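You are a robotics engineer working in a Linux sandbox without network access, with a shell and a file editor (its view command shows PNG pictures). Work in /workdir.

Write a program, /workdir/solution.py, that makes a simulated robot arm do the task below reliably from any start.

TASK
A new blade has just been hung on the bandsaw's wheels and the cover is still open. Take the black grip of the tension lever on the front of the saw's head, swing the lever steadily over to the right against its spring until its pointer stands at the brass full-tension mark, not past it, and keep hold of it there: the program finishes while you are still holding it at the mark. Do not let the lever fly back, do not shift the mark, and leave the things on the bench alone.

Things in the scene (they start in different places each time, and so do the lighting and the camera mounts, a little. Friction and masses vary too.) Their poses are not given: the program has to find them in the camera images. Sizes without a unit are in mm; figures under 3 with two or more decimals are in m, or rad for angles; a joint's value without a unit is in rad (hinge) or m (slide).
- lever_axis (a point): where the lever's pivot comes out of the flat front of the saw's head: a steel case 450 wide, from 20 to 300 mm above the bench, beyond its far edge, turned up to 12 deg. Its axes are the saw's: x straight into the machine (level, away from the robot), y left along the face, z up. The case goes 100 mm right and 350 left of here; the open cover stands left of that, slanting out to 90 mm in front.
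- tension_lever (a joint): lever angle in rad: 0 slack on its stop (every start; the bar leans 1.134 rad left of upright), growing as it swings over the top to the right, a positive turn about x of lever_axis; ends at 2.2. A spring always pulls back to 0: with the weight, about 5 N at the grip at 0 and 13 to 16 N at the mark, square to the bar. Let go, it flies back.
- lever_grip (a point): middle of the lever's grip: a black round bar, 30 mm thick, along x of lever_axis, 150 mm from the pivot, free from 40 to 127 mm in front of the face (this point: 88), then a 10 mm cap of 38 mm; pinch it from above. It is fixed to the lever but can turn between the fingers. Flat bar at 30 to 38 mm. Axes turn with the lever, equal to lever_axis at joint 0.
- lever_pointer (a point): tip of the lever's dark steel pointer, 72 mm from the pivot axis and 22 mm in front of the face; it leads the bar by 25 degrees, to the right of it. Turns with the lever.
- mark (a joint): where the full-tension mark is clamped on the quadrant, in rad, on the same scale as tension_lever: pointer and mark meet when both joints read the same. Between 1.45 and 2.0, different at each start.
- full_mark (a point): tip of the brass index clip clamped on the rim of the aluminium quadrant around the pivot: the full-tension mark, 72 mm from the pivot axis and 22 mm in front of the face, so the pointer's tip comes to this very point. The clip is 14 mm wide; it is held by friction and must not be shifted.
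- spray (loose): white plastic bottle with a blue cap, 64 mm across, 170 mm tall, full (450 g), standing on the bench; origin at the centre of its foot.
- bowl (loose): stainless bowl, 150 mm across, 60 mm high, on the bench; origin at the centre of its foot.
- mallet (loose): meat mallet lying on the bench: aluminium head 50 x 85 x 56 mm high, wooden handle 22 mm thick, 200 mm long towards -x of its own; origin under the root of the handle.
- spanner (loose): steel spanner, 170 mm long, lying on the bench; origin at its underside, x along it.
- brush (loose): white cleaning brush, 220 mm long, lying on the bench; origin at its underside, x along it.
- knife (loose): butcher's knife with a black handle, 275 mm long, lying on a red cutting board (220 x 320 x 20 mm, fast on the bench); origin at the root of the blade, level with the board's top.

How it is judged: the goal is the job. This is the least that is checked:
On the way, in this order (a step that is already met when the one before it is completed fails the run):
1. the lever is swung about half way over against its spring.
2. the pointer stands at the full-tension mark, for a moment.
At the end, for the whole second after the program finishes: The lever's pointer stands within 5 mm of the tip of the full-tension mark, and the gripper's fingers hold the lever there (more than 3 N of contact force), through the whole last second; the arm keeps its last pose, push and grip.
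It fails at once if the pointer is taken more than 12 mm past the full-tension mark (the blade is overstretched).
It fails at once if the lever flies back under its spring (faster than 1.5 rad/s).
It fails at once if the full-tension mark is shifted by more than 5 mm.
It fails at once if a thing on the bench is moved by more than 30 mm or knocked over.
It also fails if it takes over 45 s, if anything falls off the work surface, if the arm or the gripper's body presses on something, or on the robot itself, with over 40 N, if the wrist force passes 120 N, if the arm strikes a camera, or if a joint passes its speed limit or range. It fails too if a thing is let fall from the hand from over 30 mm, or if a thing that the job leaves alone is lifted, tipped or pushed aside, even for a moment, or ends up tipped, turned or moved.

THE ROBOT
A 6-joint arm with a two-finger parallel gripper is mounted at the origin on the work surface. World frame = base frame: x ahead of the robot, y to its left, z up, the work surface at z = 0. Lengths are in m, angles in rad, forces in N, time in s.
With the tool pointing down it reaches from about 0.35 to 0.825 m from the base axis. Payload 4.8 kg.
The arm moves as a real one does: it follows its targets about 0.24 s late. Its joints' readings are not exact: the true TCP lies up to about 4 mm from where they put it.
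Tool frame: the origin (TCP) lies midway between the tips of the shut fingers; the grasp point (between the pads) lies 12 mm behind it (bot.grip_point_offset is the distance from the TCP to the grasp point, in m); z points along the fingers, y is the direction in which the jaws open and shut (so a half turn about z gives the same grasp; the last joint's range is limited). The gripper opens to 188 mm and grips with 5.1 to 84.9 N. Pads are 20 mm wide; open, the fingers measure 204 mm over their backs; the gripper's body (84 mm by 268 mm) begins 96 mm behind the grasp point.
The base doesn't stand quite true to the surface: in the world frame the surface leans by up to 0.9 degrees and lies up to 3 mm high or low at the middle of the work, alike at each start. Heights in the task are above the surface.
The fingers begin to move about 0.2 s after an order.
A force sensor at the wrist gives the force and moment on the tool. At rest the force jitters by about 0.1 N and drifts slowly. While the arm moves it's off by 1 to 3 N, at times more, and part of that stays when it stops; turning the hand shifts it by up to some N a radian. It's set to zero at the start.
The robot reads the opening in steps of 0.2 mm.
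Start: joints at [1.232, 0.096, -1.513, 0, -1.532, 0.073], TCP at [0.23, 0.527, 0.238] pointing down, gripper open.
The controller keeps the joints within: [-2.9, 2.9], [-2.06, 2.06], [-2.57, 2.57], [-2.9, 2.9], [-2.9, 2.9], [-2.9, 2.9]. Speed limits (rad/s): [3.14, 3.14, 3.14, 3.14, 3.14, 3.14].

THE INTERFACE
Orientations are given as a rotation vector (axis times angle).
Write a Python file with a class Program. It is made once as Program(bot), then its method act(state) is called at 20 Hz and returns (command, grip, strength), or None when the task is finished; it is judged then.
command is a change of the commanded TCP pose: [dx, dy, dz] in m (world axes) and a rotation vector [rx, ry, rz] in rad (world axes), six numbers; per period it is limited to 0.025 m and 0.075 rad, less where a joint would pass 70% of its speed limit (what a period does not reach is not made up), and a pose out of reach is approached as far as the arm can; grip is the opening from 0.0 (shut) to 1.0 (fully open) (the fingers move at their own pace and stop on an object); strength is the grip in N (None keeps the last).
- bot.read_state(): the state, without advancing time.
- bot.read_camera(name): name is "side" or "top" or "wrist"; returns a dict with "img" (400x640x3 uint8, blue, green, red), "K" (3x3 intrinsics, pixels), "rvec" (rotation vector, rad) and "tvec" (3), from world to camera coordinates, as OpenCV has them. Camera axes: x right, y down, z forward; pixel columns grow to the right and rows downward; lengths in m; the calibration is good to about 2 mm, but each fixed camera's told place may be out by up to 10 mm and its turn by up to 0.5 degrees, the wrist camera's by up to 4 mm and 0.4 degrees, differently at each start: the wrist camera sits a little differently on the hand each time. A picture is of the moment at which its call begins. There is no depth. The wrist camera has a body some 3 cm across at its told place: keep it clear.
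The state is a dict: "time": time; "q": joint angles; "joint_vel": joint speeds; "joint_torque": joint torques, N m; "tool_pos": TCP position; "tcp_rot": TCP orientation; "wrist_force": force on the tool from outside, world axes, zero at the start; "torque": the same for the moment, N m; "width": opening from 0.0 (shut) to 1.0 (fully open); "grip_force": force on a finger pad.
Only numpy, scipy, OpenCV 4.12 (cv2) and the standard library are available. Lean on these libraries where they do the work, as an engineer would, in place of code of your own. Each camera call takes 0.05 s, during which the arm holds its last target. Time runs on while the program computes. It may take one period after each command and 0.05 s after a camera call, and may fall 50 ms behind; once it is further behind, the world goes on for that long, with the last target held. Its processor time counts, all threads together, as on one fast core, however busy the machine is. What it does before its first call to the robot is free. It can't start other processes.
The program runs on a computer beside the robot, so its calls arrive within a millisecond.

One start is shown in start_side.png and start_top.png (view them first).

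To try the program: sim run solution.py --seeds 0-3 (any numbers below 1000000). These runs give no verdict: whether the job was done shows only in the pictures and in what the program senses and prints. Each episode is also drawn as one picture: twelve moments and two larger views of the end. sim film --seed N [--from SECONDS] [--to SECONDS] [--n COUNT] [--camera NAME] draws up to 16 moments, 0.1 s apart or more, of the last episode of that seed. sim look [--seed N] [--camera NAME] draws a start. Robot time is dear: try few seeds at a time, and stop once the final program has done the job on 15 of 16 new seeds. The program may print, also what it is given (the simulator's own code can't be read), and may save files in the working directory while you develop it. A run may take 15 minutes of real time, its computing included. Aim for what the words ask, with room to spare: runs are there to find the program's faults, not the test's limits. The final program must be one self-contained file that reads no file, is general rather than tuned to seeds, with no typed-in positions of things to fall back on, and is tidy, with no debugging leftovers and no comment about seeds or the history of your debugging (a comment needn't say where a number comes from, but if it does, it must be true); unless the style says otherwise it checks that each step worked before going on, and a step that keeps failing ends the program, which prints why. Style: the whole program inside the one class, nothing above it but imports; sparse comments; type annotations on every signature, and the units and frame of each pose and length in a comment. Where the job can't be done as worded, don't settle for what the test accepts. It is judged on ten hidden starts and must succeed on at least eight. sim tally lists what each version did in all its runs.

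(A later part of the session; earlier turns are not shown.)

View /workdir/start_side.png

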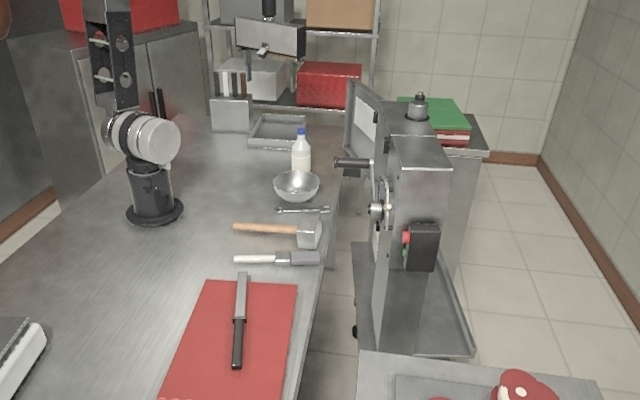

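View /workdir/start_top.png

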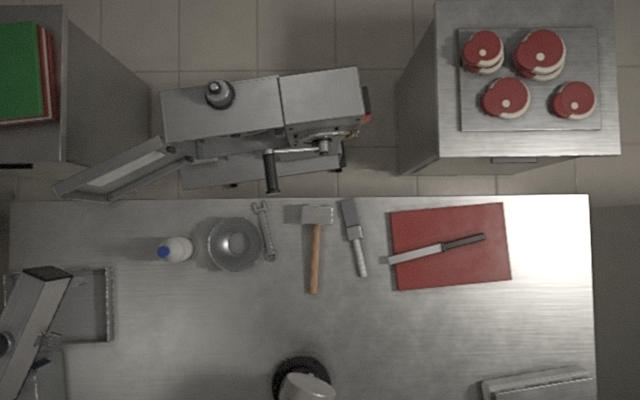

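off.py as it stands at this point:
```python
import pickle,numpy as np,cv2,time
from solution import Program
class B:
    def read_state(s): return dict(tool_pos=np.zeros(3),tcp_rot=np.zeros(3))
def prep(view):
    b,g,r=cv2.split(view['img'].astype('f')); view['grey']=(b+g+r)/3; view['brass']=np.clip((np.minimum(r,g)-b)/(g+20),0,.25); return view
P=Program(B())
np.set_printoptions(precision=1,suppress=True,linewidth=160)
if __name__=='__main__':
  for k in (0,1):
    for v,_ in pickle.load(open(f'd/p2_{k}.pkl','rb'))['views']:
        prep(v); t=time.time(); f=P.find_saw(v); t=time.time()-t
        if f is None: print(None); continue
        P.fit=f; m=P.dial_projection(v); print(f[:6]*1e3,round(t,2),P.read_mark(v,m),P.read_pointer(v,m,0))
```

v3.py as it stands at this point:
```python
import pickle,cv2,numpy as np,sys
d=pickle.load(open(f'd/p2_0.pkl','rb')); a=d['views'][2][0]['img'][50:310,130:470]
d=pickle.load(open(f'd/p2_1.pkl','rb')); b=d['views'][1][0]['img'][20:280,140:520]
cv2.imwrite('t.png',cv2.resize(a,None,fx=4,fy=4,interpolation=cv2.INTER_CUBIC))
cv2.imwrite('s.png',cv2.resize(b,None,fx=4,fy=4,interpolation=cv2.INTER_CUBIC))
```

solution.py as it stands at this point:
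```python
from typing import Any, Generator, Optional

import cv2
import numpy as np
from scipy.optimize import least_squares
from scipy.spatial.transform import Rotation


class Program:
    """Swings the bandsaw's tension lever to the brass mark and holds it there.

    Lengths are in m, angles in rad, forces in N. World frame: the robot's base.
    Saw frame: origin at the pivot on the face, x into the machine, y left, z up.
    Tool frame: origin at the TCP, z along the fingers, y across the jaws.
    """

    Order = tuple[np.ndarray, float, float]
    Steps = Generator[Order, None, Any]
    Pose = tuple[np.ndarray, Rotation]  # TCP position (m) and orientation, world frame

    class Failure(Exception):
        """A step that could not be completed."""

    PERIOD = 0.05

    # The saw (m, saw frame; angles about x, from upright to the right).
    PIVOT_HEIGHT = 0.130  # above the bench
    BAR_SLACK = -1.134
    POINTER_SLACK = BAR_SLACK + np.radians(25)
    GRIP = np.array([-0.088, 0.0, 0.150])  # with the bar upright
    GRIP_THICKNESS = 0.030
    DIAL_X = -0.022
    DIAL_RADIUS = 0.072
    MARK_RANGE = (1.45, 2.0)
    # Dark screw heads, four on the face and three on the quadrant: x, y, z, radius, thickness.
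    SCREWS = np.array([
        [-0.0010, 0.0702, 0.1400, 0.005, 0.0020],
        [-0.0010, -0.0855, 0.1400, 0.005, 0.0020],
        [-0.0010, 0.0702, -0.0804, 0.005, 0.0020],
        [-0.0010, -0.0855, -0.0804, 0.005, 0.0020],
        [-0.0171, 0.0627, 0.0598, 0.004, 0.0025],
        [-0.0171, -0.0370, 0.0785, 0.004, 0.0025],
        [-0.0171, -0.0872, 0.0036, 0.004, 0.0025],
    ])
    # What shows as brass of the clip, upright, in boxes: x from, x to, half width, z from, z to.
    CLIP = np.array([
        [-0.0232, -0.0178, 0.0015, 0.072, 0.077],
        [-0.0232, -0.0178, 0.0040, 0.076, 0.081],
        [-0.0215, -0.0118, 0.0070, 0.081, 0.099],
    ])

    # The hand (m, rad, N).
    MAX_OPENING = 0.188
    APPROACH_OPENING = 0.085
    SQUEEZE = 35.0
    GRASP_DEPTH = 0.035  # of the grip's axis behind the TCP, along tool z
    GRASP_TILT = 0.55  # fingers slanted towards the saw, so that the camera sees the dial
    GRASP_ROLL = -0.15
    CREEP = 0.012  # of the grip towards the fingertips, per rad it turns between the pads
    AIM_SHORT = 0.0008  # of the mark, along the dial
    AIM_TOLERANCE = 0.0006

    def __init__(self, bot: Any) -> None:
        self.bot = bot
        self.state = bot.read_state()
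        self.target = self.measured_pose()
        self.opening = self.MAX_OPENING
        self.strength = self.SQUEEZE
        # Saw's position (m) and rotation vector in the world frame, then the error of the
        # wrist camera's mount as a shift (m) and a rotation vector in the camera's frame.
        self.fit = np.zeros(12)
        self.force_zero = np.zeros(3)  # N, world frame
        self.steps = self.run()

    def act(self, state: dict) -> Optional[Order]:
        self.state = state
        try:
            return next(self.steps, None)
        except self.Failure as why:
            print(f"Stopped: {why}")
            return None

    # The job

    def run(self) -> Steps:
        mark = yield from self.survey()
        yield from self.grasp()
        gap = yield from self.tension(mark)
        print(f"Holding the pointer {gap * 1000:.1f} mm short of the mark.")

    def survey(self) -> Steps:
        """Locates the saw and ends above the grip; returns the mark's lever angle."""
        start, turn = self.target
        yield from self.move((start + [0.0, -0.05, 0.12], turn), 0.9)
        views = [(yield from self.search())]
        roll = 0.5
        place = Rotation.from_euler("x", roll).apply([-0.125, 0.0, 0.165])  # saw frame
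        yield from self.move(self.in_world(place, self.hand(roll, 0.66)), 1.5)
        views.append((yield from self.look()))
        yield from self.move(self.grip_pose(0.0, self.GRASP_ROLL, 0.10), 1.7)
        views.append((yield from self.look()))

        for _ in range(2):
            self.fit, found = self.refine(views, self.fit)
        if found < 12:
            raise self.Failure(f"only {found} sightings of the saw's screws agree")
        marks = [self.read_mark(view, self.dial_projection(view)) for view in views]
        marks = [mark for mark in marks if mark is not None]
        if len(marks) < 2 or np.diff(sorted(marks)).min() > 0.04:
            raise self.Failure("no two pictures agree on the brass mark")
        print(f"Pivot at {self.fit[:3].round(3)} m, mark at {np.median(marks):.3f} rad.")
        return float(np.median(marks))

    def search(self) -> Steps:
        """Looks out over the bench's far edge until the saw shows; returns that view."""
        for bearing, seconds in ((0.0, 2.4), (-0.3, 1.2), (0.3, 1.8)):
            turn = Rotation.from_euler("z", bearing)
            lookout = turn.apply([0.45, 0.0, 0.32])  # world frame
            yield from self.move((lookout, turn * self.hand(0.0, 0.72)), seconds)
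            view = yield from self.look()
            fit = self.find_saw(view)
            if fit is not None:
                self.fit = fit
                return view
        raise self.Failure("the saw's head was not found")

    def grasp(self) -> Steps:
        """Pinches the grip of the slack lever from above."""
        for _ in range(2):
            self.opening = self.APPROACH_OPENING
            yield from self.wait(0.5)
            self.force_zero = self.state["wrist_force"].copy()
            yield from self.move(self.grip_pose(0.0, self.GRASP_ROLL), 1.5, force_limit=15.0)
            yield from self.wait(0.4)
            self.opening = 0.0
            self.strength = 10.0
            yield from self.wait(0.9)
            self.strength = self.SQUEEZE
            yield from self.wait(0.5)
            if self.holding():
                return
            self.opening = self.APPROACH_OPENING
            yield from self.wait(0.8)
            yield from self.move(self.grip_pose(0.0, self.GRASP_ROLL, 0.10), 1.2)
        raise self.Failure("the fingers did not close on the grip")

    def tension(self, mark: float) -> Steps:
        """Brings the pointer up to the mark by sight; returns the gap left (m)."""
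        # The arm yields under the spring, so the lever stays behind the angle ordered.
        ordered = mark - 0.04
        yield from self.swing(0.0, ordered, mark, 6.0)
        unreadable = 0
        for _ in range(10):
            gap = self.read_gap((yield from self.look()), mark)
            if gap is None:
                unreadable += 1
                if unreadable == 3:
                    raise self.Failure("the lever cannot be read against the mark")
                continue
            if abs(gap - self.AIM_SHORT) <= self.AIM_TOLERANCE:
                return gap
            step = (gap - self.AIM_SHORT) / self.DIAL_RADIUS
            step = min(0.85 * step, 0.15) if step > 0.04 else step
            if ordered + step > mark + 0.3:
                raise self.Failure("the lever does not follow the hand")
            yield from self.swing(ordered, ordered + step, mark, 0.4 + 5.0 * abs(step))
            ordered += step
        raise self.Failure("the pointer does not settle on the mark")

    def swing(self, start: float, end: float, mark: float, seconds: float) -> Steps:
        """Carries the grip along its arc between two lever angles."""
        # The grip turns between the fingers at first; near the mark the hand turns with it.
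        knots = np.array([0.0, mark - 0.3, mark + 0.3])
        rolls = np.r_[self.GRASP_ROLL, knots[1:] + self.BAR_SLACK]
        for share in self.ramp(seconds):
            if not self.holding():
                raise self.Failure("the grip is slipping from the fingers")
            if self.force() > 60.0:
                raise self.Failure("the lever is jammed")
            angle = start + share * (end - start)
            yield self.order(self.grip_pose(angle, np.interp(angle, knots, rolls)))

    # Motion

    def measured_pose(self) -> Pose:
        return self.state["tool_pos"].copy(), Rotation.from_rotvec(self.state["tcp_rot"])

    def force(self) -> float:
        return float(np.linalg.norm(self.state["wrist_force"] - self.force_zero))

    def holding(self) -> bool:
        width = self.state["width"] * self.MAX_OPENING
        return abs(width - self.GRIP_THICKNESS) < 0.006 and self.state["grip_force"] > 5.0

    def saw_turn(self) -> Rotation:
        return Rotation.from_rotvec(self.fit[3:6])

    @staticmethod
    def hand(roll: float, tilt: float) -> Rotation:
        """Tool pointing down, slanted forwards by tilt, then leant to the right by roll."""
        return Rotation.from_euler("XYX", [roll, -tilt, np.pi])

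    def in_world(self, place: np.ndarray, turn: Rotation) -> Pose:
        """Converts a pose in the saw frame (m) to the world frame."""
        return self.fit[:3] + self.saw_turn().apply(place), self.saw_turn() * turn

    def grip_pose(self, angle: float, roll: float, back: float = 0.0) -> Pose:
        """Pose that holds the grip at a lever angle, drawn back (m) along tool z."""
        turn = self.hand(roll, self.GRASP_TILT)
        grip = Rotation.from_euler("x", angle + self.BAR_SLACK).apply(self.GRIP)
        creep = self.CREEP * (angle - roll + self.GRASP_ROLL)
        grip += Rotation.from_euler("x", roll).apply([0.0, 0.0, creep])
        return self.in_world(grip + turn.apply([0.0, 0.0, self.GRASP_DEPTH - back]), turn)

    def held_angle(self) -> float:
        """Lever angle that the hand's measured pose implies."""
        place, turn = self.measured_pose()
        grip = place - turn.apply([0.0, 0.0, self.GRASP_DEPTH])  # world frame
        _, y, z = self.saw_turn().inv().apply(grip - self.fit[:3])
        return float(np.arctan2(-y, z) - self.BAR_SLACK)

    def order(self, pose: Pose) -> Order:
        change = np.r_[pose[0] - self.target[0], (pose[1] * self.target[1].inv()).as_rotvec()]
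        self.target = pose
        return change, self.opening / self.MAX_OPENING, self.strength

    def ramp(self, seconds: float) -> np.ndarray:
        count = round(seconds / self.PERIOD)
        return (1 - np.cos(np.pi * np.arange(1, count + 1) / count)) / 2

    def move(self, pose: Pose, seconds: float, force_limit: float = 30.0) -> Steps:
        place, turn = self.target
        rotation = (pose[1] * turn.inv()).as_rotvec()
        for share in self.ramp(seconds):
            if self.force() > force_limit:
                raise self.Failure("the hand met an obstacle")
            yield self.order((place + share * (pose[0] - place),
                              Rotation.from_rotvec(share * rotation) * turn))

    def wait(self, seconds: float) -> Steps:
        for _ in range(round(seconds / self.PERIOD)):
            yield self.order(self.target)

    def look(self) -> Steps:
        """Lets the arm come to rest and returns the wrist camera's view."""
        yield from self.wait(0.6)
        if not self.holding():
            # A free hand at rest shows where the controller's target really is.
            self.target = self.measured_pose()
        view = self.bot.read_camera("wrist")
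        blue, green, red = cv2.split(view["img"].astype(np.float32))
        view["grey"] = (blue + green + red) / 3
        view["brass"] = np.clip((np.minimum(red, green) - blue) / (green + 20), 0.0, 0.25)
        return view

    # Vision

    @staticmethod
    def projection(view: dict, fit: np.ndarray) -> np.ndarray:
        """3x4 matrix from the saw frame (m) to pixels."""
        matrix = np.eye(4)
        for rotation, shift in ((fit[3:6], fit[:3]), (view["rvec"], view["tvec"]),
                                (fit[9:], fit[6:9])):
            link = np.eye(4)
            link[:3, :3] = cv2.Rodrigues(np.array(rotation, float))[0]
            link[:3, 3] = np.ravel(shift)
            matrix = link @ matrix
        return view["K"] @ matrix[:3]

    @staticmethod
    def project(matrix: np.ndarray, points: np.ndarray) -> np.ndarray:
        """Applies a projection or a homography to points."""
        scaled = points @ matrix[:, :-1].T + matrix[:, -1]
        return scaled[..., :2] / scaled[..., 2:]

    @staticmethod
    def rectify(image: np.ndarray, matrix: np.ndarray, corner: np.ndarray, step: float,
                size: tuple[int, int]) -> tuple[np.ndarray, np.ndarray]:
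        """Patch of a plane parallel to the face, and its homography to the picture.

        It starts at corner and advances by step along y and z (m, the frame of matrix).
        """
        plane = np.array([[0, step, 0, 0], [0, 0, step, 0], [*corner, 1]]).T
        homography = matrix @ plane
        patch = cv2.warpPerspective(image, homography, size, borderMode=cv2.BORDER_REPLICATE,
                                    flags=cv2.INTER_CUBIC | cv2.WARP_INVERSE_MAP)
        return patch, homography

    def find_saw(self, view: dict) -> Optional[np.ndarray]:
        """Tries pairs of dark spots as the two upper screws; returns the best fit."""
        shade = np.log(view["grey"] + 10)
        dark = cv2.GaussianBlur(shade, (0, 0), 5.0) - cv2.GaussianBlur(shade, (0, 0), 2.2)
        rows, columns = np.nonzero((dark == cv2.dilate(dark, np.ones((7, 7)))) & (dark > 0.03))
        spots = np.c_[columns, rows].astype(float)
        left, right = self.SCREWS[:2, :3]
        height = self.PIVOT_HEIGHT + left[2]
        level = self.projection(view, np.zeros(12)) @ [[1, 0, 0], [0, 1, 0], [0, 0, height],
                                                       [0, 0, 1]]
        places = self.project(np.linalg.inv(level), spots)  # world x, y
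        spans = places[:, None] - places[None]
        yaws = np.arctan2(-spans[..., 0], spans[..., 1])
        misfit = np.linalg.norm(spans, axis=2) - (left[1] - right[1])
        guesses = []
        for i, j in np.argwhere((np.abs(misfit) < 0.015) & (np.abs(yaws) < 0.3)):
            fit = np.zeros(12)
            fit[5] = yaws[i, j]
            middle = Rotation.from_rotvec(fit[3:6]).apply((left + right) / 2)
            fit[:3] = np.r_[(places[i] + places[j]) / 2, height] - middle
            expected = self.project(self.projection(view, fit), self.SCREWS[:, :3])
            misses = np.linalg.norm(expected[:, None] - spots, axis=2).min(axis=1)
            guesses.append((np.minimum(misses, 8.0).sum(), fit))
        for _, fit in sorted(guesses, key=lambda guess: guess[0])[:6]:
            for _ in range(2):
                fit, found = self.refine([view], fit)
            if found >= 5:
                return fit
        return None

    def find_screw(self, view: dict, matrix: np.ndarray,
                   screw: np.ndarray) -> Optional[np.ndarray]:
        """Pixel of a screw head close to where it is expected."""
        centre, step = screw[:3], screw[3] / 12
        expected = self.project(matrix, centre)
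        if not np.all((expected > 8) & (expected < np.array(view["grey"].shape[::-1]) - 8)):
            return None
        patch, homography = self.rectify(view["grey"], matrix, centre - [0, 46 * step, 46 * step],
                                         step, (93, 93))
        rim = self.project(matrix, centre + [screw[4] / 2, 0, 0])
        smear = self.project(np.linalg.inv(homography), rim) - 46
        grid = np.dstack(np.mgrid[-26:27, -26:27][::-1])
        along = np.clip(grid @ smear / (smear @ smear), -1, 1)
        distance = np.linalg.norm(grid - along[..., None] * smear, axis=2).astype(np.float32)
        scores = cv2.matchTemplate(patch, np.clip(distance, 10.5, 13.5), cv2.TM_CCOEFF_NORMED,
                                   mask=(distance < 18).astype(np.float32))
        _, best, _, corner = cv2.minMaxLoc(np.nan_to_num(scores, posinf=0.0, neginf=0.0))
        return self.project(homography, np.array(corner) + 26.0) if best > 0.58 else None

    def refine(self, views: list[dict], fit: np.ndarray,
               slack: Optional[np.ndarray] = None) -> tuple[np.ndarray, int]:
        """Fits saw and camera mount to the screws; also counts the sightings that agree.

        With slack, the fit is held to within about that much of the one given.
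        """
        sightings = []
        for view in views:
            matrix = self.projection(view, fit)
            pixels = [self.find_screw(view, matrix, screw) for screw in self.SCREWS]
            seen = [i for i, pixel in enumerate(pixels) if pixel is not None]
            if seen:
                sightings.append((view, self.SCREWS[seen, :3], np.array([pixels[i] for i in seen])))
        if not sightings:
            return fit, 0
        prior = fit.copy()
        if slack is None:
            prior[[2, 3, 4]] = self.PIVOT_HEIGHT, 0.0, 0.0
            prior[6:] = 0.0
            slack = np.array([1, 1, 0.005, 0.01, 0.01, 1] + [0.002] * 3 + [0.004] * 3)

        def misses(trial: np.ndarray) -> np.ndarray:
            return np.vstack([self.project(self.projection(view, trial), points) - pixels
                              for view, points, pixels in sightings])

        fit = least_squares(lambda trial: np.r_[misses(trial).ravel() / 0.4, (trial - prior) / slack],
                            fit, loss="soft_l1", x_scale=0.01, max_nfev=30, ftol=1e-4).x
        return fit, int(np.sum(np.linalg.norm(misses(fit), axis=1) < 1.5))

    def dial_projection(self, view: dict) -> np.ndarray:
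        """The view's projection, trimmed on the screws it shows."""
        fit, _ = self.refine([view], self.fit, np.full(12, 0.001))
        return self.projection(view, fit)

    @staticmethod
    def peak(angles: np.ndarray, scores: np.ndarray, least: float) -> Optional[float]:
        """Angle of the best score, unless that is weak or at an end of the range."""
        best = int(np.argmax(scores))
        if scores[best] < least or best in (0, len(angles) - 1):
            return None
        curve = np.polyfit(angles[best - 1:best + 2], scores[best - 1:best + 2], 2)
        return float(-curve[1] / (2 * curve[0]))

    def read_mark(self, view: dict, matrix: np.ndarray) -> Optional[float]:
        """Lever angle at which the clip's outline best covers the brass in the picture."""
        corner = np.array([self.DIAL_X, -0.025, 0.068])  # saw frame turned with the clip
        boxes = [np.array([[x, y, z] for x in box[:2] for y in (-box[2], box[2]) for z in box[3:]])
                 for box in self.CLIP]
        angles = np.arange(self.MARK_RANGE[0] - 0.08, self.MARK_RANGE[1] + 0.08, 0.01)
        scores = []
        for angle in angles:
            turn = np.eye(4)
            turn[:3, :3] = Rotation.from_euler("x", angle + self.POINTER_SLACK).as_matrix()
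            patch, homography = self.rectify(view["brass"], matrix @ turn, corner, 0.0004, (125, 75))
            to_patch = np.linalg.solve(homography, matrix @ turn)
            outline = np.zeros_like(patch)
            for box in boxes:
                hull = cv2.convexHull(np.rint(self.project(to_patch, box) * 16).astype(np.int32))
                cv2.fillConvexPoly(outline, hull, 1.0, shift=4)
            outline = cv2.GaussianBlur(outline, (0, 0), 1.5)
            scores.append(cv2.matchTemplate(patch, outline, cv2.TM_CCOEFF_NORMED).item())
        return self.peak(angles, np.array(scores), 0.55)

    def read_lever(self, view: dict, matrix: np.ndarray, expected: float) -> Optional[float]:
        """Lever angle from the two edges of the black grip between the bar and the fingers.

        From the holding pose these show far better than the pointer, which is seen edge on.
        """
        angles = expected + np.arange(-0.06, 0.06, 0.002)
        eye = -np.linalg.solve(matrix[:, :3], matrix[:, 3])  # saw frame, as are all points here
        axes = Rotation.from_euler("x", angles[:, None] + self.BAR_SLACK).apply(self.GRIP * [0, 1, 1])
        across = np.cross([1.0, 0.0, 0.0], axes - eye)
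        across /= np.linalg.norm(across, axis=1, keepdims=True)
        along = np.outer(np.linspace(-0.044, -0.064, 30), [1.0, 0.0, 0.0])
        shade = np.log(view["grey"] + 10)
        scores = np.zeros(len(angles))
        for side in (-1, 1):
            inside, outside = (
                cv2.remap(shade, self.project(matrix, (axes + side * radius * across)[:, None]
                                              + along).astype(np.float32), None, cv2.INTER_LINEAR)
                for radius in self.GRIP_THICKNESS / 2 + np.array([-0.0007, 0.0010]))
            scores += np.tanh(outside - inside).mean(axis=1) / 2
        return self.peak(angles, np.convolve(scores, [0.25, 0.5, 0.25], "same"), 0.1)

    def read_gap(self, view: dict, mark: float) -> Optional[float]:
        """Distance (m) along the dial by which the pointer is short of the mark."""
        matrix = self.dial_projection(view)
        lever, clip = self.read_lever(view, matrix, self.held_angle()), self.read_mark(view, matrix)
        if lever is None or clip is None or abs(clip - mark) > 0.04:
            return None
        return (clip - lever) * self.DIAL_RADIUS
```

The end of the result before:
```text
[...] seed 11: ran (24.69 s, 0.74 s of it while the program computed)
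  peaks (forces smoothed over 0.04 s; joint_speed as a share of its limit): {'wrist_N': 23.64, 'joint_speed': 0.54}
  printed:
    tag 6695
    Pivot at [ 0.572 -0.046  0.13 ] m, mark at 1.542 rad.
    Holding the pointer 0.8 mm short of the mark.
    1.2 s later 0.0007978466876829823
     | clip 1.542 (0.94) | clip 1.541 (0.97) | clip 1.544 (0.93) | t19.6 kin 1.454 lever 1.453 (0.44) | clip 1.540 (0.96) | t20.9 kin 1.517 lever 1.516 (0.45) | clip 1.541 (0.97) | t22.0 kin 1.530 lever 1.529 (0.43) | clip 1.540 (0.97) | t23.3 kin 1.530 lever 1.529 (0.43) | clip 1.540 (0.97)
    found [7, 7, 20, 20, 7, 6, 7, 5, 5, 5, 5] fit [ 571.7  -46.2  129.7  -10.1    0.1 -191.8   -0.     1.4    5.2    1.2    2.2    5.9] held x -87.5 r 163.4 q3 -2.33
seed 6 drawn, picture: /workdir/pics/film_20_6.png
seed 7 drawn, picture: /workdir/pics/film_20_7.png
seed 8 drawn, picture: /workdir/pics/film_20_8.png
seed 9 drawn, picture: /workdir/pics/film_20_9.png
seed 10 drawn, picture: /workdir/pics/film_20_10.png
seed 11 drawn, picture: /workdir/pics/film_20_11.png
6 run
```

```bash
cd /workdir; cat > show3.py <<'E'
from off import *
import sys
from scipy.spatial.transform import Rotation
ims=[]
for t in sys.argv[1:]:
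    d=pickle.load(open(f'd/run_{t}.pkl','rb')); v,st=d['views'][-1]; prep(v); P.fit=d['fit']; P.state=st
    m=P.dial_projection(v); a=P.read_lever(v,m,P.held_angle()); k=P.read_mark(v,m)
    c=P.project(m,Rotation.from_euler('x',k+P.POINTER_SLACK).apply([-.022,0,.072])).round()
    im=cv2.getRectSubPix(v['img'],(51,35),tuple(c)); im=cv2.resize(cv2.convertScaleAbs(im,alpha=125/im.mean()),None,fx=12,fy=12,interpolation=cv2.INTER_CUBIC)
    for B,an,col in((P.CLIP[[0,2]],k,(255,0,0)),([[-.0232,-.0208,.004,.05,.062],[-.0232,-.0208,.0015,.062,.072]],a,(0,0,255))):
      for b in B:
        q=((P.project(m,Rotation.from_euler('x',an+P.POINTER_SLACK).apply([[x,y,z] for x in b[:2] for y in(-b[2],b[2]) for z in b[3:]]))-c+[25.5,17.5])*12-.5).round().astype(int)
        for i in range(8):
            for j in(1,2,4):
                if i&j: cv2.line(im,tuple(q[i]),tuple(q[i^j]),col)
    ims.append(im)
cv2.imwrite('t.png',np.vstack([np.hstack(ims[i:i+3]) for i in range(0,len(ims),3)]))
v=prep(pickle.load(open('d/run_7098.pkl','rb'))['views'][0][0]); sh=np.log(v['grey']+10)
dark=cv2.GaussianBlur(sh,(0,0),5)-cv2.GaussianBlur(sh,(0,0),2.2); im=cv2.resize(v['img'],None,fx=2,fy=2)
for r,c in np.argwhere((dark==cv2.dilate(dark,np.ones((7,7))))&(dark>.03)): cv2.circle(im,(2*c,2*r),2,(0,0,255),-1)
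cv2.imwrite('s.png',im)
E
python3 show3.py 8046 4438 0918 2028 7098 6695 9773 8941 0475
```

View /workdir/t.png

View /workdir/s.png

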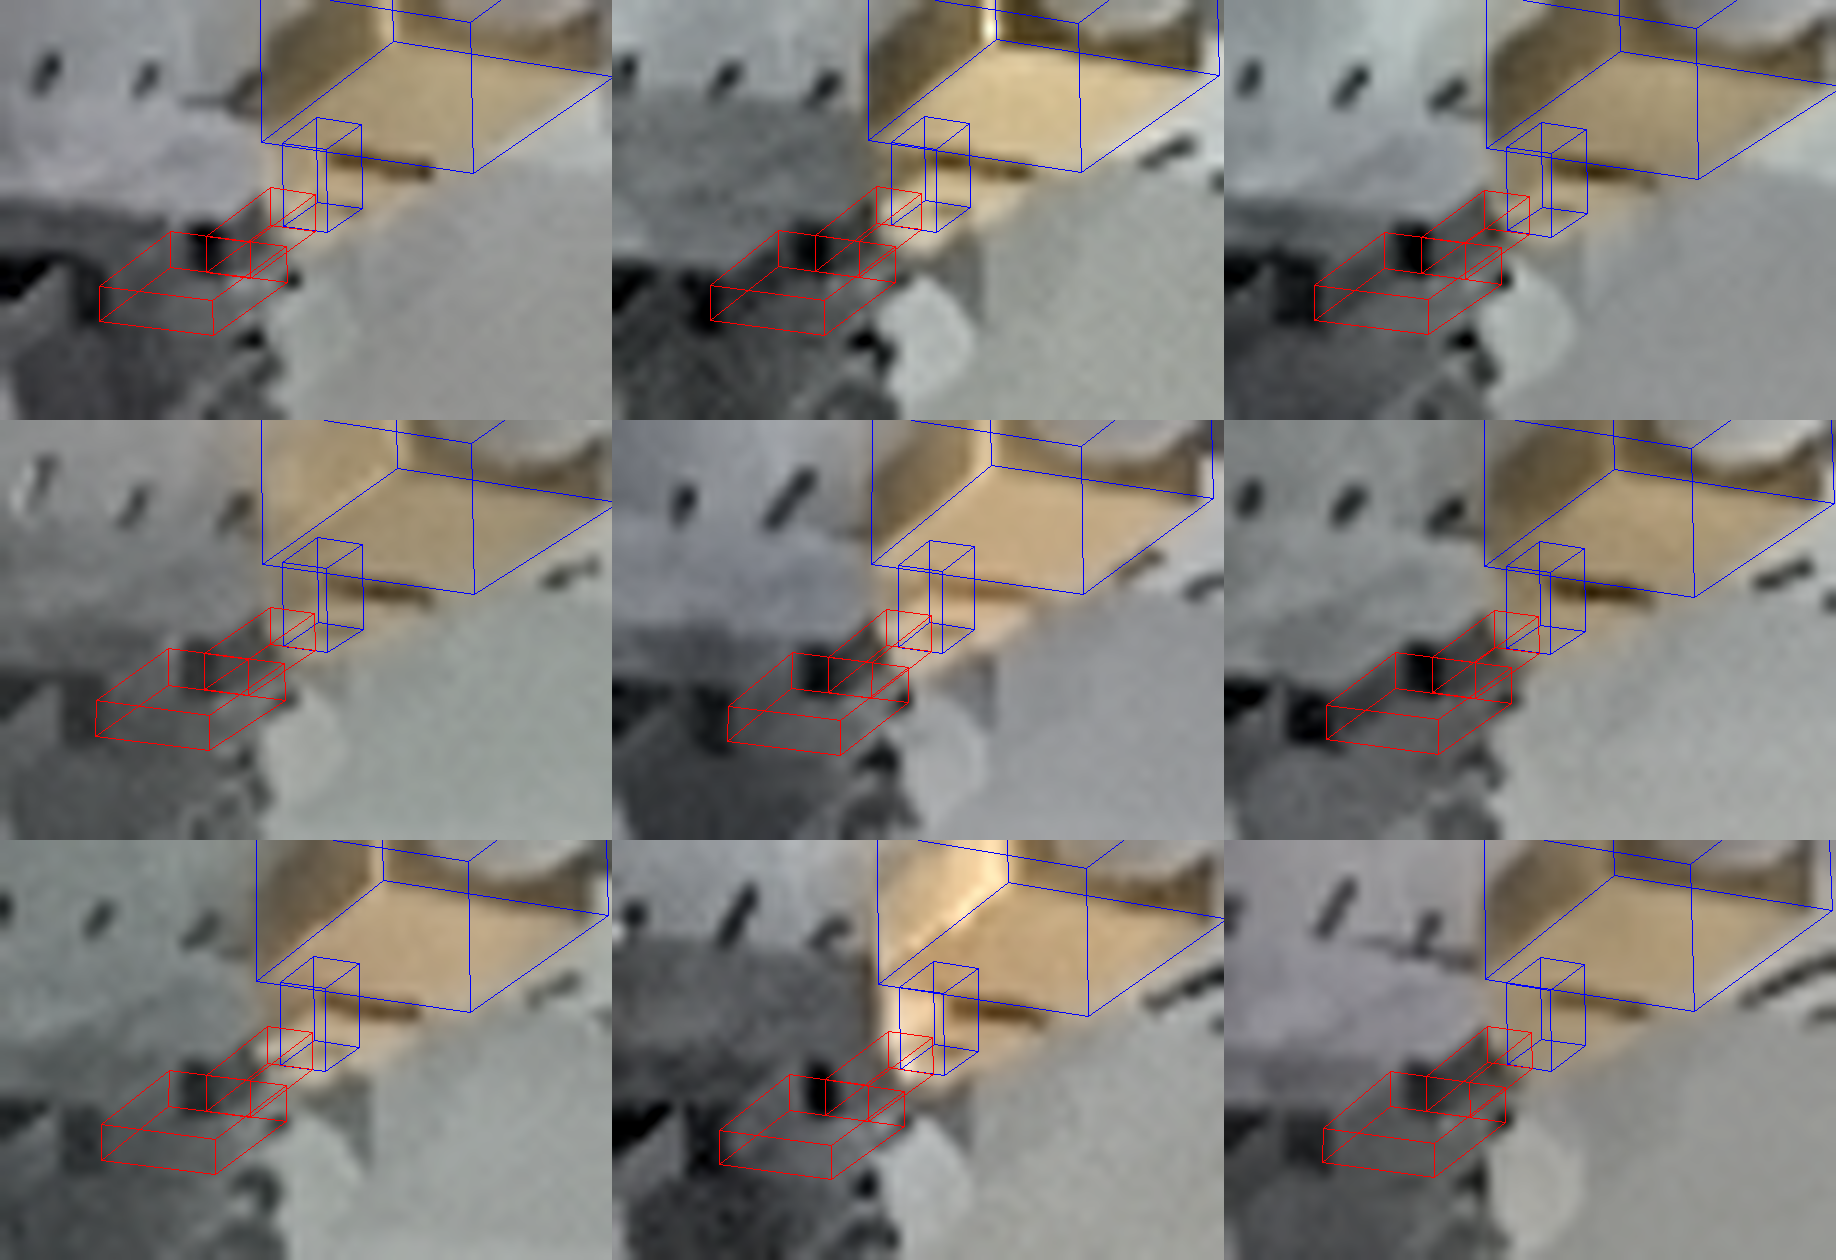

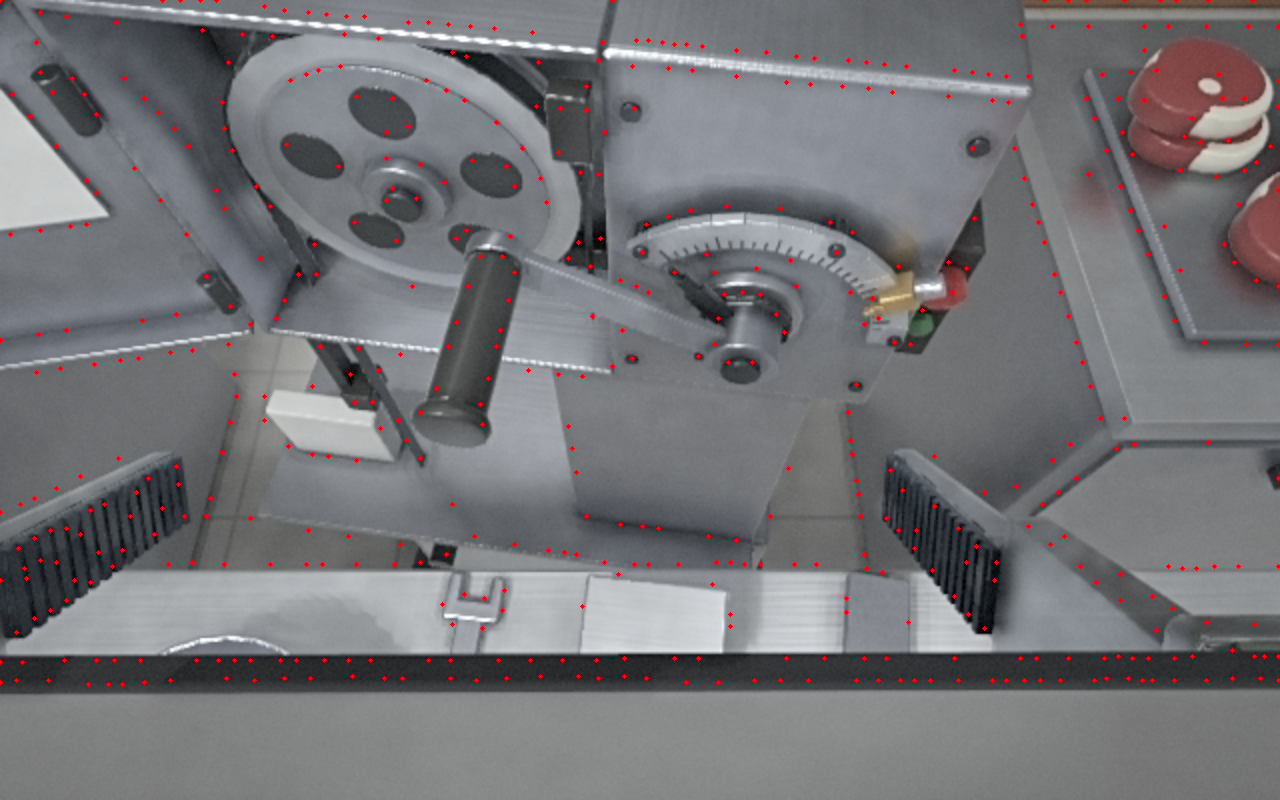

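```bash
cd /workdir; python3 - <<'E'
s=open('solution.py').read()
def rep(a,b):
    global s
    assert s.count(a)==1,a; s=s.replace(a,b)
i=s.index('        shade = np.log(view["grey"] + 10)\n        dark ='); j=s.index("        spots = np.c_")
s=s[:i]+'''        shade = cv2.GaussianBlur(np.log(view["grey"] + 10), (0, 0), 3.8)
        xx, xy, yy = (cv2.Sobel(shade, cv2.CV_32F, 2 - n, n, scale=0.25) for n in range(3))
        dark = (xx + yy) / 2 - np.hypot((xx - yy) / 2, xy)  # least curvature: spots, not edges
        rows, columns = np.nonzero((dark == cv2.dilate(dark, np.ones((7, 7)))) & (dark > 0.002))
'''+s[j:]
rep("AIM_SHORT = 0.0008","AIM_SHORT = 0.001")
rep("guess[0])[:6]","guess[0])[:10]")
open('solution.py','w').write(s)
E
cat > off3.py <<'E'
from off import *
import glob
calls=[]
o=P.refine
def rf(*a):
    r=o(*a); calls.append(r[1]); return r
P.refine=rf
rng=np.random.default_rng(0)
for f in sorted(glob.glob('d/run_*'))+['d/p2_0.pkl','d/p2_1.pkl']:
    d=pickle.load(open(f,'rb')); out=[]
    for i,gain in((0,1),(0,.35),(1,1),(2,1)):
        v=dict(d['views'][i][0]); v['img']=np.clip(v['img']*gain+rng.normal(0,2*(gain<1),v['img'].shape),0,255).astype('uint8'); prep(v); calls.clear(); t=time.time(); r=P.find_saw(v)
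        out.append(f"{calls} {'NONE' if r is None else round(1e3*np.linalg.norm(r[:3]-d.get('fit',r)[:3]),1)} {time.time()-t:.2f}s")
    print(f,' | '.join(out))
E
python3 off3.py
```

```text
d/run_0475.pkl [7, 7] 6.6 0.09s | [7, 7] 6.8 0.07s | [6, 6] 6.4 0.08s | [7, 7] 6.0 0.09s
d/run_0918.pkl [7, 7] 3.5 0.09s | [7, 7] 3.5 0.09s | [6, 6] 3.2 0.10s | [7, 7] 3.7 0.10s
d/run_1446.pkl [7, 7] 1.1 0.09s | [7, 7] 1.1 0.09s | [6, 6] 1.3 0.11s | [7, 7] 1.0 0.13s
d/run_2028.pkl [7, 7] 0.9 0.09s | [7, 7] 1.2 0.08s | [6, 6] 0.6 0.08s | [7, 7] 1.8 0.09s
d/run_4438.pkl [6, 6] 3.3 0.09s | [6, 6] 3.2 0.08s | [6, 6] 4.2 0.10s | [6, 7] 2.3 0.12s
d/run_6040.pkl [7, 7] 4.5 0.08s | [7, 7] 4.6 0.07s | [6, 6] 4.0 0.09s | [7, 7] 3.4 0.10s
d/run_6695.pkl [7, 7] 4.3 0.09s | [7, 7] 4.3 0.08s | [2, 2, 2, 2, 2, 1, 1, 1, 4, 6] 4.8 0.33s | [7, 7] 4.3 0.10s
d/run_7098.pkl [7, 7] 6.6 0.08s | [7, 7] 6.7 0.08s | [6, 6] 7.3 0.08s | [7, 7] 6.4 0.10s
d/run_8046.pkl [7, 7] 1.7 0.08s | [7, 7] 1.7 0.07s | [6, 6] 1.6 0.09s | [6, 6] 1.1 0.10s
d/run_8775.pkl [7, 7] 6.1 0.08s | [7, 7] 6.1 0.07s | [6, 6] 6.0 0.08s | [7, 7] 4.5 0.09s
d/run_8941.pkl [7, 7] 4.1 0.08s | [7, 7] 4.3 0.08s | [6, 6] 4.5 0.10s | [7, 7] 4.0 0.10s
d/run_9773.pkl [7, 7] 5.0 0.07s | [7, 7] 5.0 0.07s | [6, 6] 5.0 0.08s | [7, 7] 5.1 0.08s
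d/p2_0.pkl [6, 6] 0.0 0.11s | [6, 6] 0.0 0.09s | [7, 7] 0.0 0.09s | [7, 7] 0.0 0.09s
d/p2_1.pkl [7, 7] 0.0 0.08s | [7, 7] 0.0 0.08s | [7, 7] 0.0 0.08s | [7, 7] 0.0 0.08s
```

```bash
cd /workdir; sed -i 's/turn.apply(\[0.45, 0.0, 0.32\])/turn.apply([0.46, 0.0, 0.32])/; s/self.hand(0.0, 0.72)/self.hand(0.0, 0.75)/' solution.py; cat solution.py; awk 'length>100{print FILENAME": "FNR}' solution.py
```

```text
from typing import Any, Generator, Optional

import cv2
import numpy as np
from scipy.optimize import least_squares
from scipy.spatial.transform import Rotation


class Program:
    """Swings the bandsaw's tension lever to the brass mark and holds it there.

    Lengths are in m, angles in rad, forces in N. World frame: the robot's base.
    Saw frame: origin at the pivot on the face, x into the machine, y left, z up.
    Tool frame: origin at the TCP, z along the fingers, y across the jaws.
    """

    Order = tuple[np.ndarray, float, float]
    Steps = Generator[Order, None, Any]
    Pose = tuple[np.ndarray, Rotation]  # TCP position (m) and orientation, world frame

    class Failure(Exception):
        """A step that could not be completed."""

    PERIOD = 0.05

    # The saw (m, saw frame; angles about x, from upright to the right).
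    PIVOT_HEIGHT = 0.130  # above the bench
    BAR_SLACK = -1.134
    POINTER_SLACK = BAR_SLACK + np.radians(25)
    GRIP = np.array([-0.088, 0.0, 0.150])  # with the bar upright
    GRIP_THICKNESS = 0.030
    DIAL_X = -0.022
    DIAL_RADIUS = 0.072
    MARK_RANGE = (1.45, 2.0)
    # Dark screw heads, four on the face and three on the quadrant: x, y, z, radius, thickness.
    SCREWS = np.array([
        [-0.0010, 0.0702, 0.1400, 0.005, 0.0020],
        [-0.0010, -0.0855, 0.1400, 0.005, 0.0020],
        [-0.0010, 0.0702, -0.0804, 0.005, 0.0020],
        [-0.0010, -0.0855, -0.0804, 0.005, 0.0020],
        [-0.0171, 0.0627, 0.0598, 0.004, 0.0025],
        [-0.0171, -0.0370, 0.0785, 0.004, 0.0025],
        [-0.0171, -0.0872, 0.0036, 0.004, 0.0025],
    ])
    # What shows as brass of the clip, upright, in boxes: x from, x to, half width, z from, z to.
    CLIP = np.array([
        [-0.0232, -0.0178, 0.0015, 0.072, 0.077],
        [-0.0232, -0.0178, 0.0040, 0.076, 0.081],
        [-0.0215, -0.0118, 0.0070, 0.081, 0.099],
    ])

    # The hand (m, rad, N).
    MAX_OPENING = 0.188
    APPROACH_OPENING = 0.085
    SQUEEZE = 35.0
    GRASP_DEPTH = 0.035  # of the grip's axis behind the TCP, along tool z
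    GRASP_TILT = 0.55  # fingers slanted towards the saw, so that the camera sees the dial
    GRASP_ROLL = -0.15
    CREEP = 0.012  # of the grip towards the fingertips, per rad it turns between the pads
    AIM_SHORT = 0.001  # of the mark, along the dial
    AIM_TOLERANCE = 0.0006

    def __init__(self, bot: Any) -> None:
        self.bot = bot
        self.state = bot.read_state()
        self.target = self.measured_pose()
        self.opening = self.MAX_OPENING
        self.strength = self.SQUEEZE
        # Saw's position (m) and rotation vector in the world frame, then the error of the
        # wrist camera's mount as a shift (m) and a rotation vector in the camera's frame.
        self.fit = np.zeros(12)
        self.force_zero = np.zeros(3)  # N, world frame
        self.steps = self.run()

    def act(self, state: dict) -> Optional[Order]:
        self.state = state
        try:
            return next(self.steps, None)
        except self.Failure as why:
            print(f"Stopped: {why}")
            return None

    # The job

    def run(self) -> Steps:
        mark = yield from self.survey()
        yield from self.grasp()
        gap = yield from self.tension(mark)
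        print(f"Holding the pointer {gap * 1000:.1f} mm short of the mark.")

    def survey(self) -> Steps:
        """Locates the saw and ends above the grip; returns the mark's lever angle."""
        start, turn = self.target
        yield from self.move((start + [0.0, -0.05, 0.12], turn), 0.9)
        views = [(yield from self.search())]
        roll = 0.5
        place = Rotation.from_euler("x", roll).apply([-0.125, 0.0, 0.165])  # saw frame
        yield from self.move(self.in_world(place, self.hand(roll, 0.66)), 1.5)
        views.append((yield from self.look()))
        yield from self.move(self.grip_pose(0.0, self.GRASP_ROLL, 0.10), 1.7)
        views.append((yield from self.look()))

        for _ in range(2):
            self.fit, found = self.refine(views, self.fit)
        if found < 12:
            raise self.Failure(f"only {found} sightings of the saw's screws agree")
        marks = [self.read_mark(view, self.dial_projection(view)) for view in views]
        marks = [mark for mark in marks if mark is not None]
        if len(marks) < 2 or np.diff(sorted(marks)).min() > 0.04:
            raise self.Failure("no two pictures agree on the brass mark")
        print(f"Pivot at {self.fit[:3].round(3)} m, mark at {np.median(marks):.3f} rad.")
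        return float(np.median(marks))

    def search(self) -> Steps:
        """Looks out over the bench's far edge until the saw shows; returns that view."""
        for bearing, seconds in ((0.0, 2.4), (-0.3, 1.2), (0.3, 1.8)):
            turn = Rotation.from_euler("z", bearing)
            lookout = turn.apply([0.46, 0.0, 0.32])  # world frame
            yield from self.move((lookout, turn * self.hand(0.0, 0.75)), seconds)
            view = yield from self.look()
            fit = self.find_saw(view)
            if fit is not None:
                self.fit = fit
                return view
        raise self.Failure("the saw's head was not found")

    def grasp(self) -> Steps:
        """Pinches the grip of the slack lever from above."""
        for _ in range(2):
            self.opening = self.APPROACH_OPENING
            yield from self.wait(0.5)
            self.force_zero = self.state["wrist_force"].copy()
            yield from self.move(self.grip_pose(0.0, self.GRASP_ROLL), 1.5, force_limit=15.0)
            yield from self.wait(0.4)
            self.opening = 0.0
            self.strength = 10.0
            yield from self.wait(0.9)
            self.strength = self.SQUEEZE
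            yield from self.wait(0.5)
            if self.holding():
                return
            self.opening = self.APPROACH_OPENING
            yield from self.wait(0.8)
            yield from self.move(self.grip_pose(0.0, self.GRASP_ROLL, 0.10), 1.2)
        raise self.Failure("the fingers did not close on the grip")

    def tension(self, mark: float) -> Steps:
        """Brings the pointer up to the mark by sight; returns the gap left (m)."""
        # The arm yields under the spring, so the lever stays behind the angle ordered.
        ordered = mark - 0.04
        yield from self.swing(0.0, ordered, mark, 6.0)
        unreadable = 0
        for _ in range(10):
            gap = self.read_gap((yield from self.look()), mark)
            if gap is None:
                unreadable += 1
                if unreadable == 3:
                    raise self.Failure("the lever cannot be read against the mark")
                continue
            if abs(gap - self.AIM_SHORT) <= self.AIM_TOLERANCE:
                return gap
            step = (gap - self.AIM_SHORT) / self.DIAL_RADIUS
            step = min(0.85 * step, 0.15) if step > 0.04 else step
            if ordered + step > mark + 0.3:
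                raise self.Failure("the lever does not follow the hand")
            yield from self.swing(ordered, ordered + step, mark, 0.4 + 5.0 * abs(step))
            ordered += step
        raise self.Failure("the pointer does not settle on the mark")

    def swing(self, start: float, end: float, mark: float, seconds: float) -> Steps:
        """Carries the grip along its arc between two lever angles."""
        # The grip turns between the fingers at first; near the mark the hand turns with it.
        knots = np.array([0.0, mark - 0.3, mark + 0.3])
        rolls = np.r_[self.GRASP_ROLL, knots[1:] + self.BAR_SLACK]
        for share in self.ramp(seconds):
            if not self.holding():
                raise self.Failure("the grip is slipping from the fingers")
            if self.force() > 60.0:
                raise self.Failure("the lever is jammed")
            angle = start + share * (end - start)
            yield self.order(self.grip_pose(angle, np.interp(angle, knots, rolls)))

    # Motion

    def measured_pose(self) -> Pose:
        return self.state["tool_pos"].copy(), Rotation.from_rotvec(self.state["tcp_rot"])

    def force(self) -> float:
        return float(np.linalg.norm(self.state["wrist_force"] - self.force_zero))

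    def holding(self) -> bool:
        width = self.state["width"] * self.MAX_OPENING
        return abs(width - self.GRIP_THICKNESS) < 0.006 and self.state["grip_force"] > 5.0

    def saw_turn(self) -> Rotation:
        return Rotation.from_rotvec(self.fit[3:6])

    @staticmethod
    def hand(roll: float, tilt: float) -> Rotation:
        """Tool pointing down, slanted forwards by tilt, then leant to the right by roll."""
        return Rotation.from_euler("XYX", [roll, -tilt, np.pi])

    def in_world(self, place: np.ndarray, turn: Rotation) -> Pose:
        """Converts a pose in the saw frame (m) to the world frame."""
        return self.fit[:3] + self.saw_turn().apply(place), self.saw_turn() * turn

    def grip_pose(self, angle: float, roll: float, back: float = 0.0) -> Pose:
        """Pose that holds the grip at a lever angle, drawn back (m) along tool z."""
        turn = self.hand(roll, self.GRASP_TILT)
        grip = Rotation.from_euler("x", angle + self.BAR_SLACK).apply(self.GRIP)
        creep = self.CREEP * (angle - roll + self.GRASP_ROLL)
        grip += Rotation.from_euler("x", roll).apply([0.0, 0.0, creep])
        return self.in_world(grip + turn.apply([0.0, 0.0, self.GRASP_DEPTH - back]), turn)

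    def held_angle(self) -> float:
        """Lever angle that the hand's measured pose implies."""
        place, turn = self.measured_pose()
        grip = place - turn.apply([0.0, 0.0, self.GRASP_DEPTH])  # world frame
        _, y, z = self.saw_turn().inv().apply(grip - self.fit[:3])
        return float(np.arctan2(-y, z) - self.BAR_SLACK)

    def order(self, pose: Pose) -> Order:
        change = np.r_[pose[0] - self.target[0], (pose[1] * self.target[1].inv()).as_rotvec()]
        self.target = pose
        return change, self.opening / self.MAX_OPENING, self.strength

    def ramp(self, seconds: float) -> np.ndarray:
        count = round(seconds / self.PERIOD)
        return (1 - np.cos(np.pi * np.arange(1, count + 1) / count)) / 2

    def move(self, pose: Pose, seconds: float, force_limit: float = 30.0) -> Steps:
        place, turn = self.target
        rotation = (pose[1] * turn.inv()).as_rotvec()
        for share in self.ramp(seconds):
            if self.force() > force_limit:
                raise self.Failure("the hand met an obstacle")
            yield self.order((place + share * (pose[0] - place),
                              Rotation.from_rotvec(share * rotation) * turn))

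    def wait(self, seconds: float) -> Steps:
        for _ in range(round(seconds / self.PERIOD)):
            yield self.order(self.target)

    def look(self) -> Steps:
        """Lets the arm come to rest and returns the wrist camera's view."""
        yield from self.wait(0.6)
        if not self.holding():
            # A free hand at rest shows where the controller's target really is.
            self.target = self.measured_pose()
        view = self.bot.read_camera("wrist")
        blue, green, red = cv2.split(view["img"].astype(np.float32))
        view["grey"] = (blue + green + red) / 3
        view["brass"] = np.clip((np.minimum(red, green) - blue) / (green + 20), 0.0, 0.25)
        return view

    # Vision

    @staticmethod
    def projection(view: dict, fit: np.ndarray) -> np.ndarray:
        """3x4 matrix from the saw frame (m) to pixels."""
        matrix = np.eye(4)
        for rotation, shift in ((fit[3:6], fit[:3]), (view["rvec"], view["tvec"]),
                                (fit[9:], fit[6:9])):
            link = np.eye(4)
            link[:3, :3] = cv2.Rodrigues(np.array(rotation, float))[0]
            link[:3, 3] = np.ravel(shift)
            matrix = link @ matrix
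        return view["K"] @ matrix[:3]

    @staticmethod
    def project(matrix: np.ndarray, points: np.ndarray) -> np.ndarray:
        """Applies a projection or a homography to points."""
        scaled = points @ matrix[:, :-1].T + matrix[:, -1]
        return scaled[..., :2] / scaled[..., 2:]

    @staticmethod
    def rectify(image: np.ndarray, matrix: np.ndarray, corner: np.ndarray, step: float,
                size: tuple[int, int]) -> tuple[np.ndarray, np.ndarray]:
        """Patch of a plane parallel to the face, and its homography to the picture.

        It starts at corner and advances by step along y and z (m, the frame of matrix).
        """
        plane = np.array([[0, step, 0, 0], [0, 0, step, 0], [*corner, 1]]).T
        homography = matrix @ plane
        patch = cv2.warpPerspective(image, homography, size, borderMode=cv2.BORDER_REPLICATE,
                                    flags=cv2.INTER_CUBIC | cv2.WARP_INVERSE_MAP)
        return patch, homography

    def find_saw(self, view: dict) -> Optional[np.ndarray]:
        """Tries pairs of dark spots as the two upper screws; returns the best fit."""
        shade = cv2.GaussianBlur(np.log(view["grey"] + 10), (0, 0), 3.8)
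        xx, xy, yy = (cv2.Sobel(shade, cv2.CV_32F, 2 - n, n, scale=0.25) for n in range(3))
        dark = (xx + yy) / 2 - np.hypot((xx - yy) / 2, xy)  # least curvature: spots, not edges
        rows, columns = np.nonzero((dark == cv2.dilate(dark, np.ones((7, 7)))) & (dark > 0.002))
        spots = np.c_[columns, rows].astype(float)
        left, right = self.SCREWS[:2, :3]
        height = self.PIVOT_HEIGHT + left[2]
        level = self.projection(view, np.zeros(12)) @ [[1, 0, 0], [0, 1, 0], [0, 0, height],
                                                       [0, 0, 1]]
        places = self.project(np.linalg.inv(level), spots)  # world x, y
        spans = places[:, None] - places[None]
        yaws = np.arctan2(-spans[..., 0], spans[..., 1])
        misfit = np.linalg.norm(spans, axis=2) - (left[1] - right[1])
        guesses = []
        for i, j in np.argwhere((np.abs(misfit) < 0.015) & (np.abs(yaws) < 0.3)):
            fit = np.zeros(12)
            fit[5] = yaws[i, j]
            middle = Rotation.from_rotvec(fit[3:6]).apply((left + right) / 2)
            fit[:3] = np.r_[(places[i] + places[j]) / 2, height] - middle
            expected = self.project(self.projection(view, fit), self.SCREWS[:, :3])
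            misses = np.linalg.norm(expected[:, None] - spots, axis=2).min(axis=1)
            guesses.append((np.minimum(misses, 8.0).sum(), fit))
        for _, fit in sorted(guesses, key=lambda guess: guess[0])[:10]:
            for _ in range(2):
                fit, found = self.refine([view], fit)
            if found >= 5:
                return fit
        return None

    def find_screw(self, view: dict, matrix: np.ndarray,
                   screw: np.ndarray) -> Optional[np.ndarray]:
        """Pixel of a screw head close to where it is expected."""
        centre, step = screw[:3], screw[3] / 12
        expected = self.project(matrix, centre)
        if not np.all((expected > 8) & (expected < np.array(view["grey"].shape[::-1]) - 8)):
            return None
        patch, homography = self.rectify(view["grey"], matrix, centre - [0, 46 * step, 46 * step],
                                         step, (93, 93))
        rim = self.project(matrix, centre + [screw[4] / 2, 0, 0])
        smear = self.project(np.linalg.inv(homography), rim) - 46
        grid = np.dstack(np.mgrid[-26:27, -26:27][::-1])
        along = np.clip(grid @ smear / (smear @ smear), -1, 1)
        distance = np.linalg.norm(grid - along[..., None] * smear, axis=2).astype(np.float32)
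        scores = cv2.matchTemplate(patch, np.clip(distance, 10.5, 13.5), cv2.TM_CCOEFF_NORMED,
                                   mask=(distance < 18).astype(np.float32))
        _, best, _, corner = cv2.minMaxLoc(np.nan_to_num(scores, posinf=0.0, neginf=0.0))
        return self.project(homography, np.array(corner) + 26.0) if best > 0.58 else None

    def refine(self, views: list[dict], fit: np.ndarray,
               slack: Optional[np.ndarray] = None) -> tuple[np.ndarray, int]:
        """Fits saw and camera mount to the screws; also counts the sightings that agree.

        With slack, the fit is held to within about that much of the one given.
        """
        sightings = []
        for view in views:
            matrix = self.projection(view, fit)
            pixels = [self.find_screw(view, matrix, screw) for screw in self.SCREWS]
            seen = [i for i, pixel in enumerate(pixels) if pixel is not None]
            if seen:
                sightings.append((view, self.SCREWS[seen, :3], np.array([pixels[i] for i in seen])))
        if not sightings:
            return fit, 0
        prior = fit.copy()
        if slack is None:
            prior[[2, 3, 4]] = self.PIVOT_HEIGHT, 0.0, 0.0
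            prior[6:] = 0.0
            slack = np.array([1, 1, 0.005, 0.01, 0.01, 1] + [0.002] * 3 + [0.004] * 3)

        def misses(trial: np.ndarray) -> np.ndarray:
            return np.vstack([self.project(self.projection(view, trial), points) - pixels
                              for view, points, pixels in sightings])

        fit = least_squares(lambda trial: np.r_[misses(trial).ravel() / 0.4, (trial - prior) / slack],
                            fit, loss="soft_l1", x_scale=0.01, max_nfev=30, ftol=1e-4).x
        return fit, int(np.sum(np.linalg.norm(misses(fit), axis=1) < 1.5))

    def dial_projection(self, view: dict) -> np.ndarray:
        """The view's projection, trimmed on the screws it shows."""
        fit, _ = self.refine([view], self.fit, np.full(12, 0.001))
        return self.projection(view, fit)

    @staticmethod
    def peak(angles: np.ndarray, scores: np.ndarray, least: float) -> Optional[float]:
        """Angle of the best score, unless that is weak or at an end of the range."""
        best = int(np.argmax(scores))
        if scores[best] < least or best in (0, len(angles) - 1):
            return None
        curve = np.polyfit(angles[best - 1:best + 2], scores[best - 1:best + 2], 2)
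        return float(-curve[1] / (2 * curve[0]))

    def read_mark(self, view: dict, matrix: np.ndarray) -> Optional[float]:
        """Lever angle at which the clip's outline best covers the brass in the picture."""
        corner = np.array([self.DIAL_X, -0.025, 0.068])  # saw frame turned with the clip
        boxes = [np.array([[x, y, z] for x in box[:2] for y in (-box[2], box[2]) for z in box[3:]])
                 for box in self.CLIP]
        angles = np.arange(self.MARK_RANGE[0] - 0.08, self.MARK_RANGE[1] + 0.08, 0.01)
        scores = []
        for angle in angles:
            turn = np.eye(4)
            turn[:3, :3] = Rotation.from_euler("x", angle + self.POINTER_SLACK).as_matrix()
            patch, homography = self.rectify(view["brass"], matrix @ turn, corner, 0.0004, (125, 75))
            to_patch = np.linalg.solve(homography, matrix @ turn)
            outline = np.zeros_like(patch)
            for box in boxes:
                hull = cv2.convexHull(np.rint(self.project(to_patch, box) * 16).astype(np.int32))
                cv2.fillConvexPoly(outline, hull, 1.0, shift=4)
            outline = cv2.GaussianBlur(outline, (0, 0), 1.5)
            scores.append(cv2.matchTemplate(patch, outline, cv2.TM_CCOEFF_NORMED).item())
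        return self.peak(angles, np.array(scores), 0.55)

    def read_lever(self, view: dict, matrix: np.ndarray, expected: float) -> Optional[float]:
        """Lever angle from the two edges of the black grip between the bar and the fingers.

        From the holding pose these show far better than the pointer, which is seen edge on.
        """
        angles = expected + np.arange(-0.06, 0.06, 0.002)
        eye = -np.linalg.solve(matrix[:, :3], matrix[:, 3])  # saw frame, as are all points here
        axes = Rotation.from_euler("x", angles[:, None] + self.BAR_SLACK).apply(self.GRIP * [0, 1, 1])
        across = np.cross([1.0, 0.0, 0.0], axes - eye)
        across /= np.linalg.norm(across, axis=1, keepdims=True)
        along = np.outer(np.linspace(-0.044, -0.064, 30), [1.0, 0.0, 0.0])
        shade = np.log(view["grey"] + 10)
        scores = np.zeros(len(angles))
        for side in (-1, 1):
            inside, outside = (
                cv2.remap(shade, self.project(matrix, (axes + side * radius * across)[:, None]
                                              + along).astype(np.float32), None, cv2.INTER_LINEAR)
                for radius in self.GRIP_THICKNESS / 2 + np.array([-0.0007, 0.0010]))
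            scores += np.tanh(outside - inside).mean(axis=1) / 2
        return self.peak(angles, np.convolve(scores, [0.25, 0.5, 0.25], "same"), 0.1)

    def read_gap(self, view: dict, mark: float) -> Optional[float]:
        """Distance (m) along the dial by which the pointer is short of the mark."""
        matrix = self.dial_projection(view)
        lever, clip = self.read_lever(view, matrix, self.held_angle()), self.read_mark(view, matrix)
        if lever is None or clip is None or abs(clip - mark) > 0.04:
            return None
        return (clip - lever) * self.DIAL_RADIUS
solution.py: 364
solution.py: 392
solution.py: 409
```

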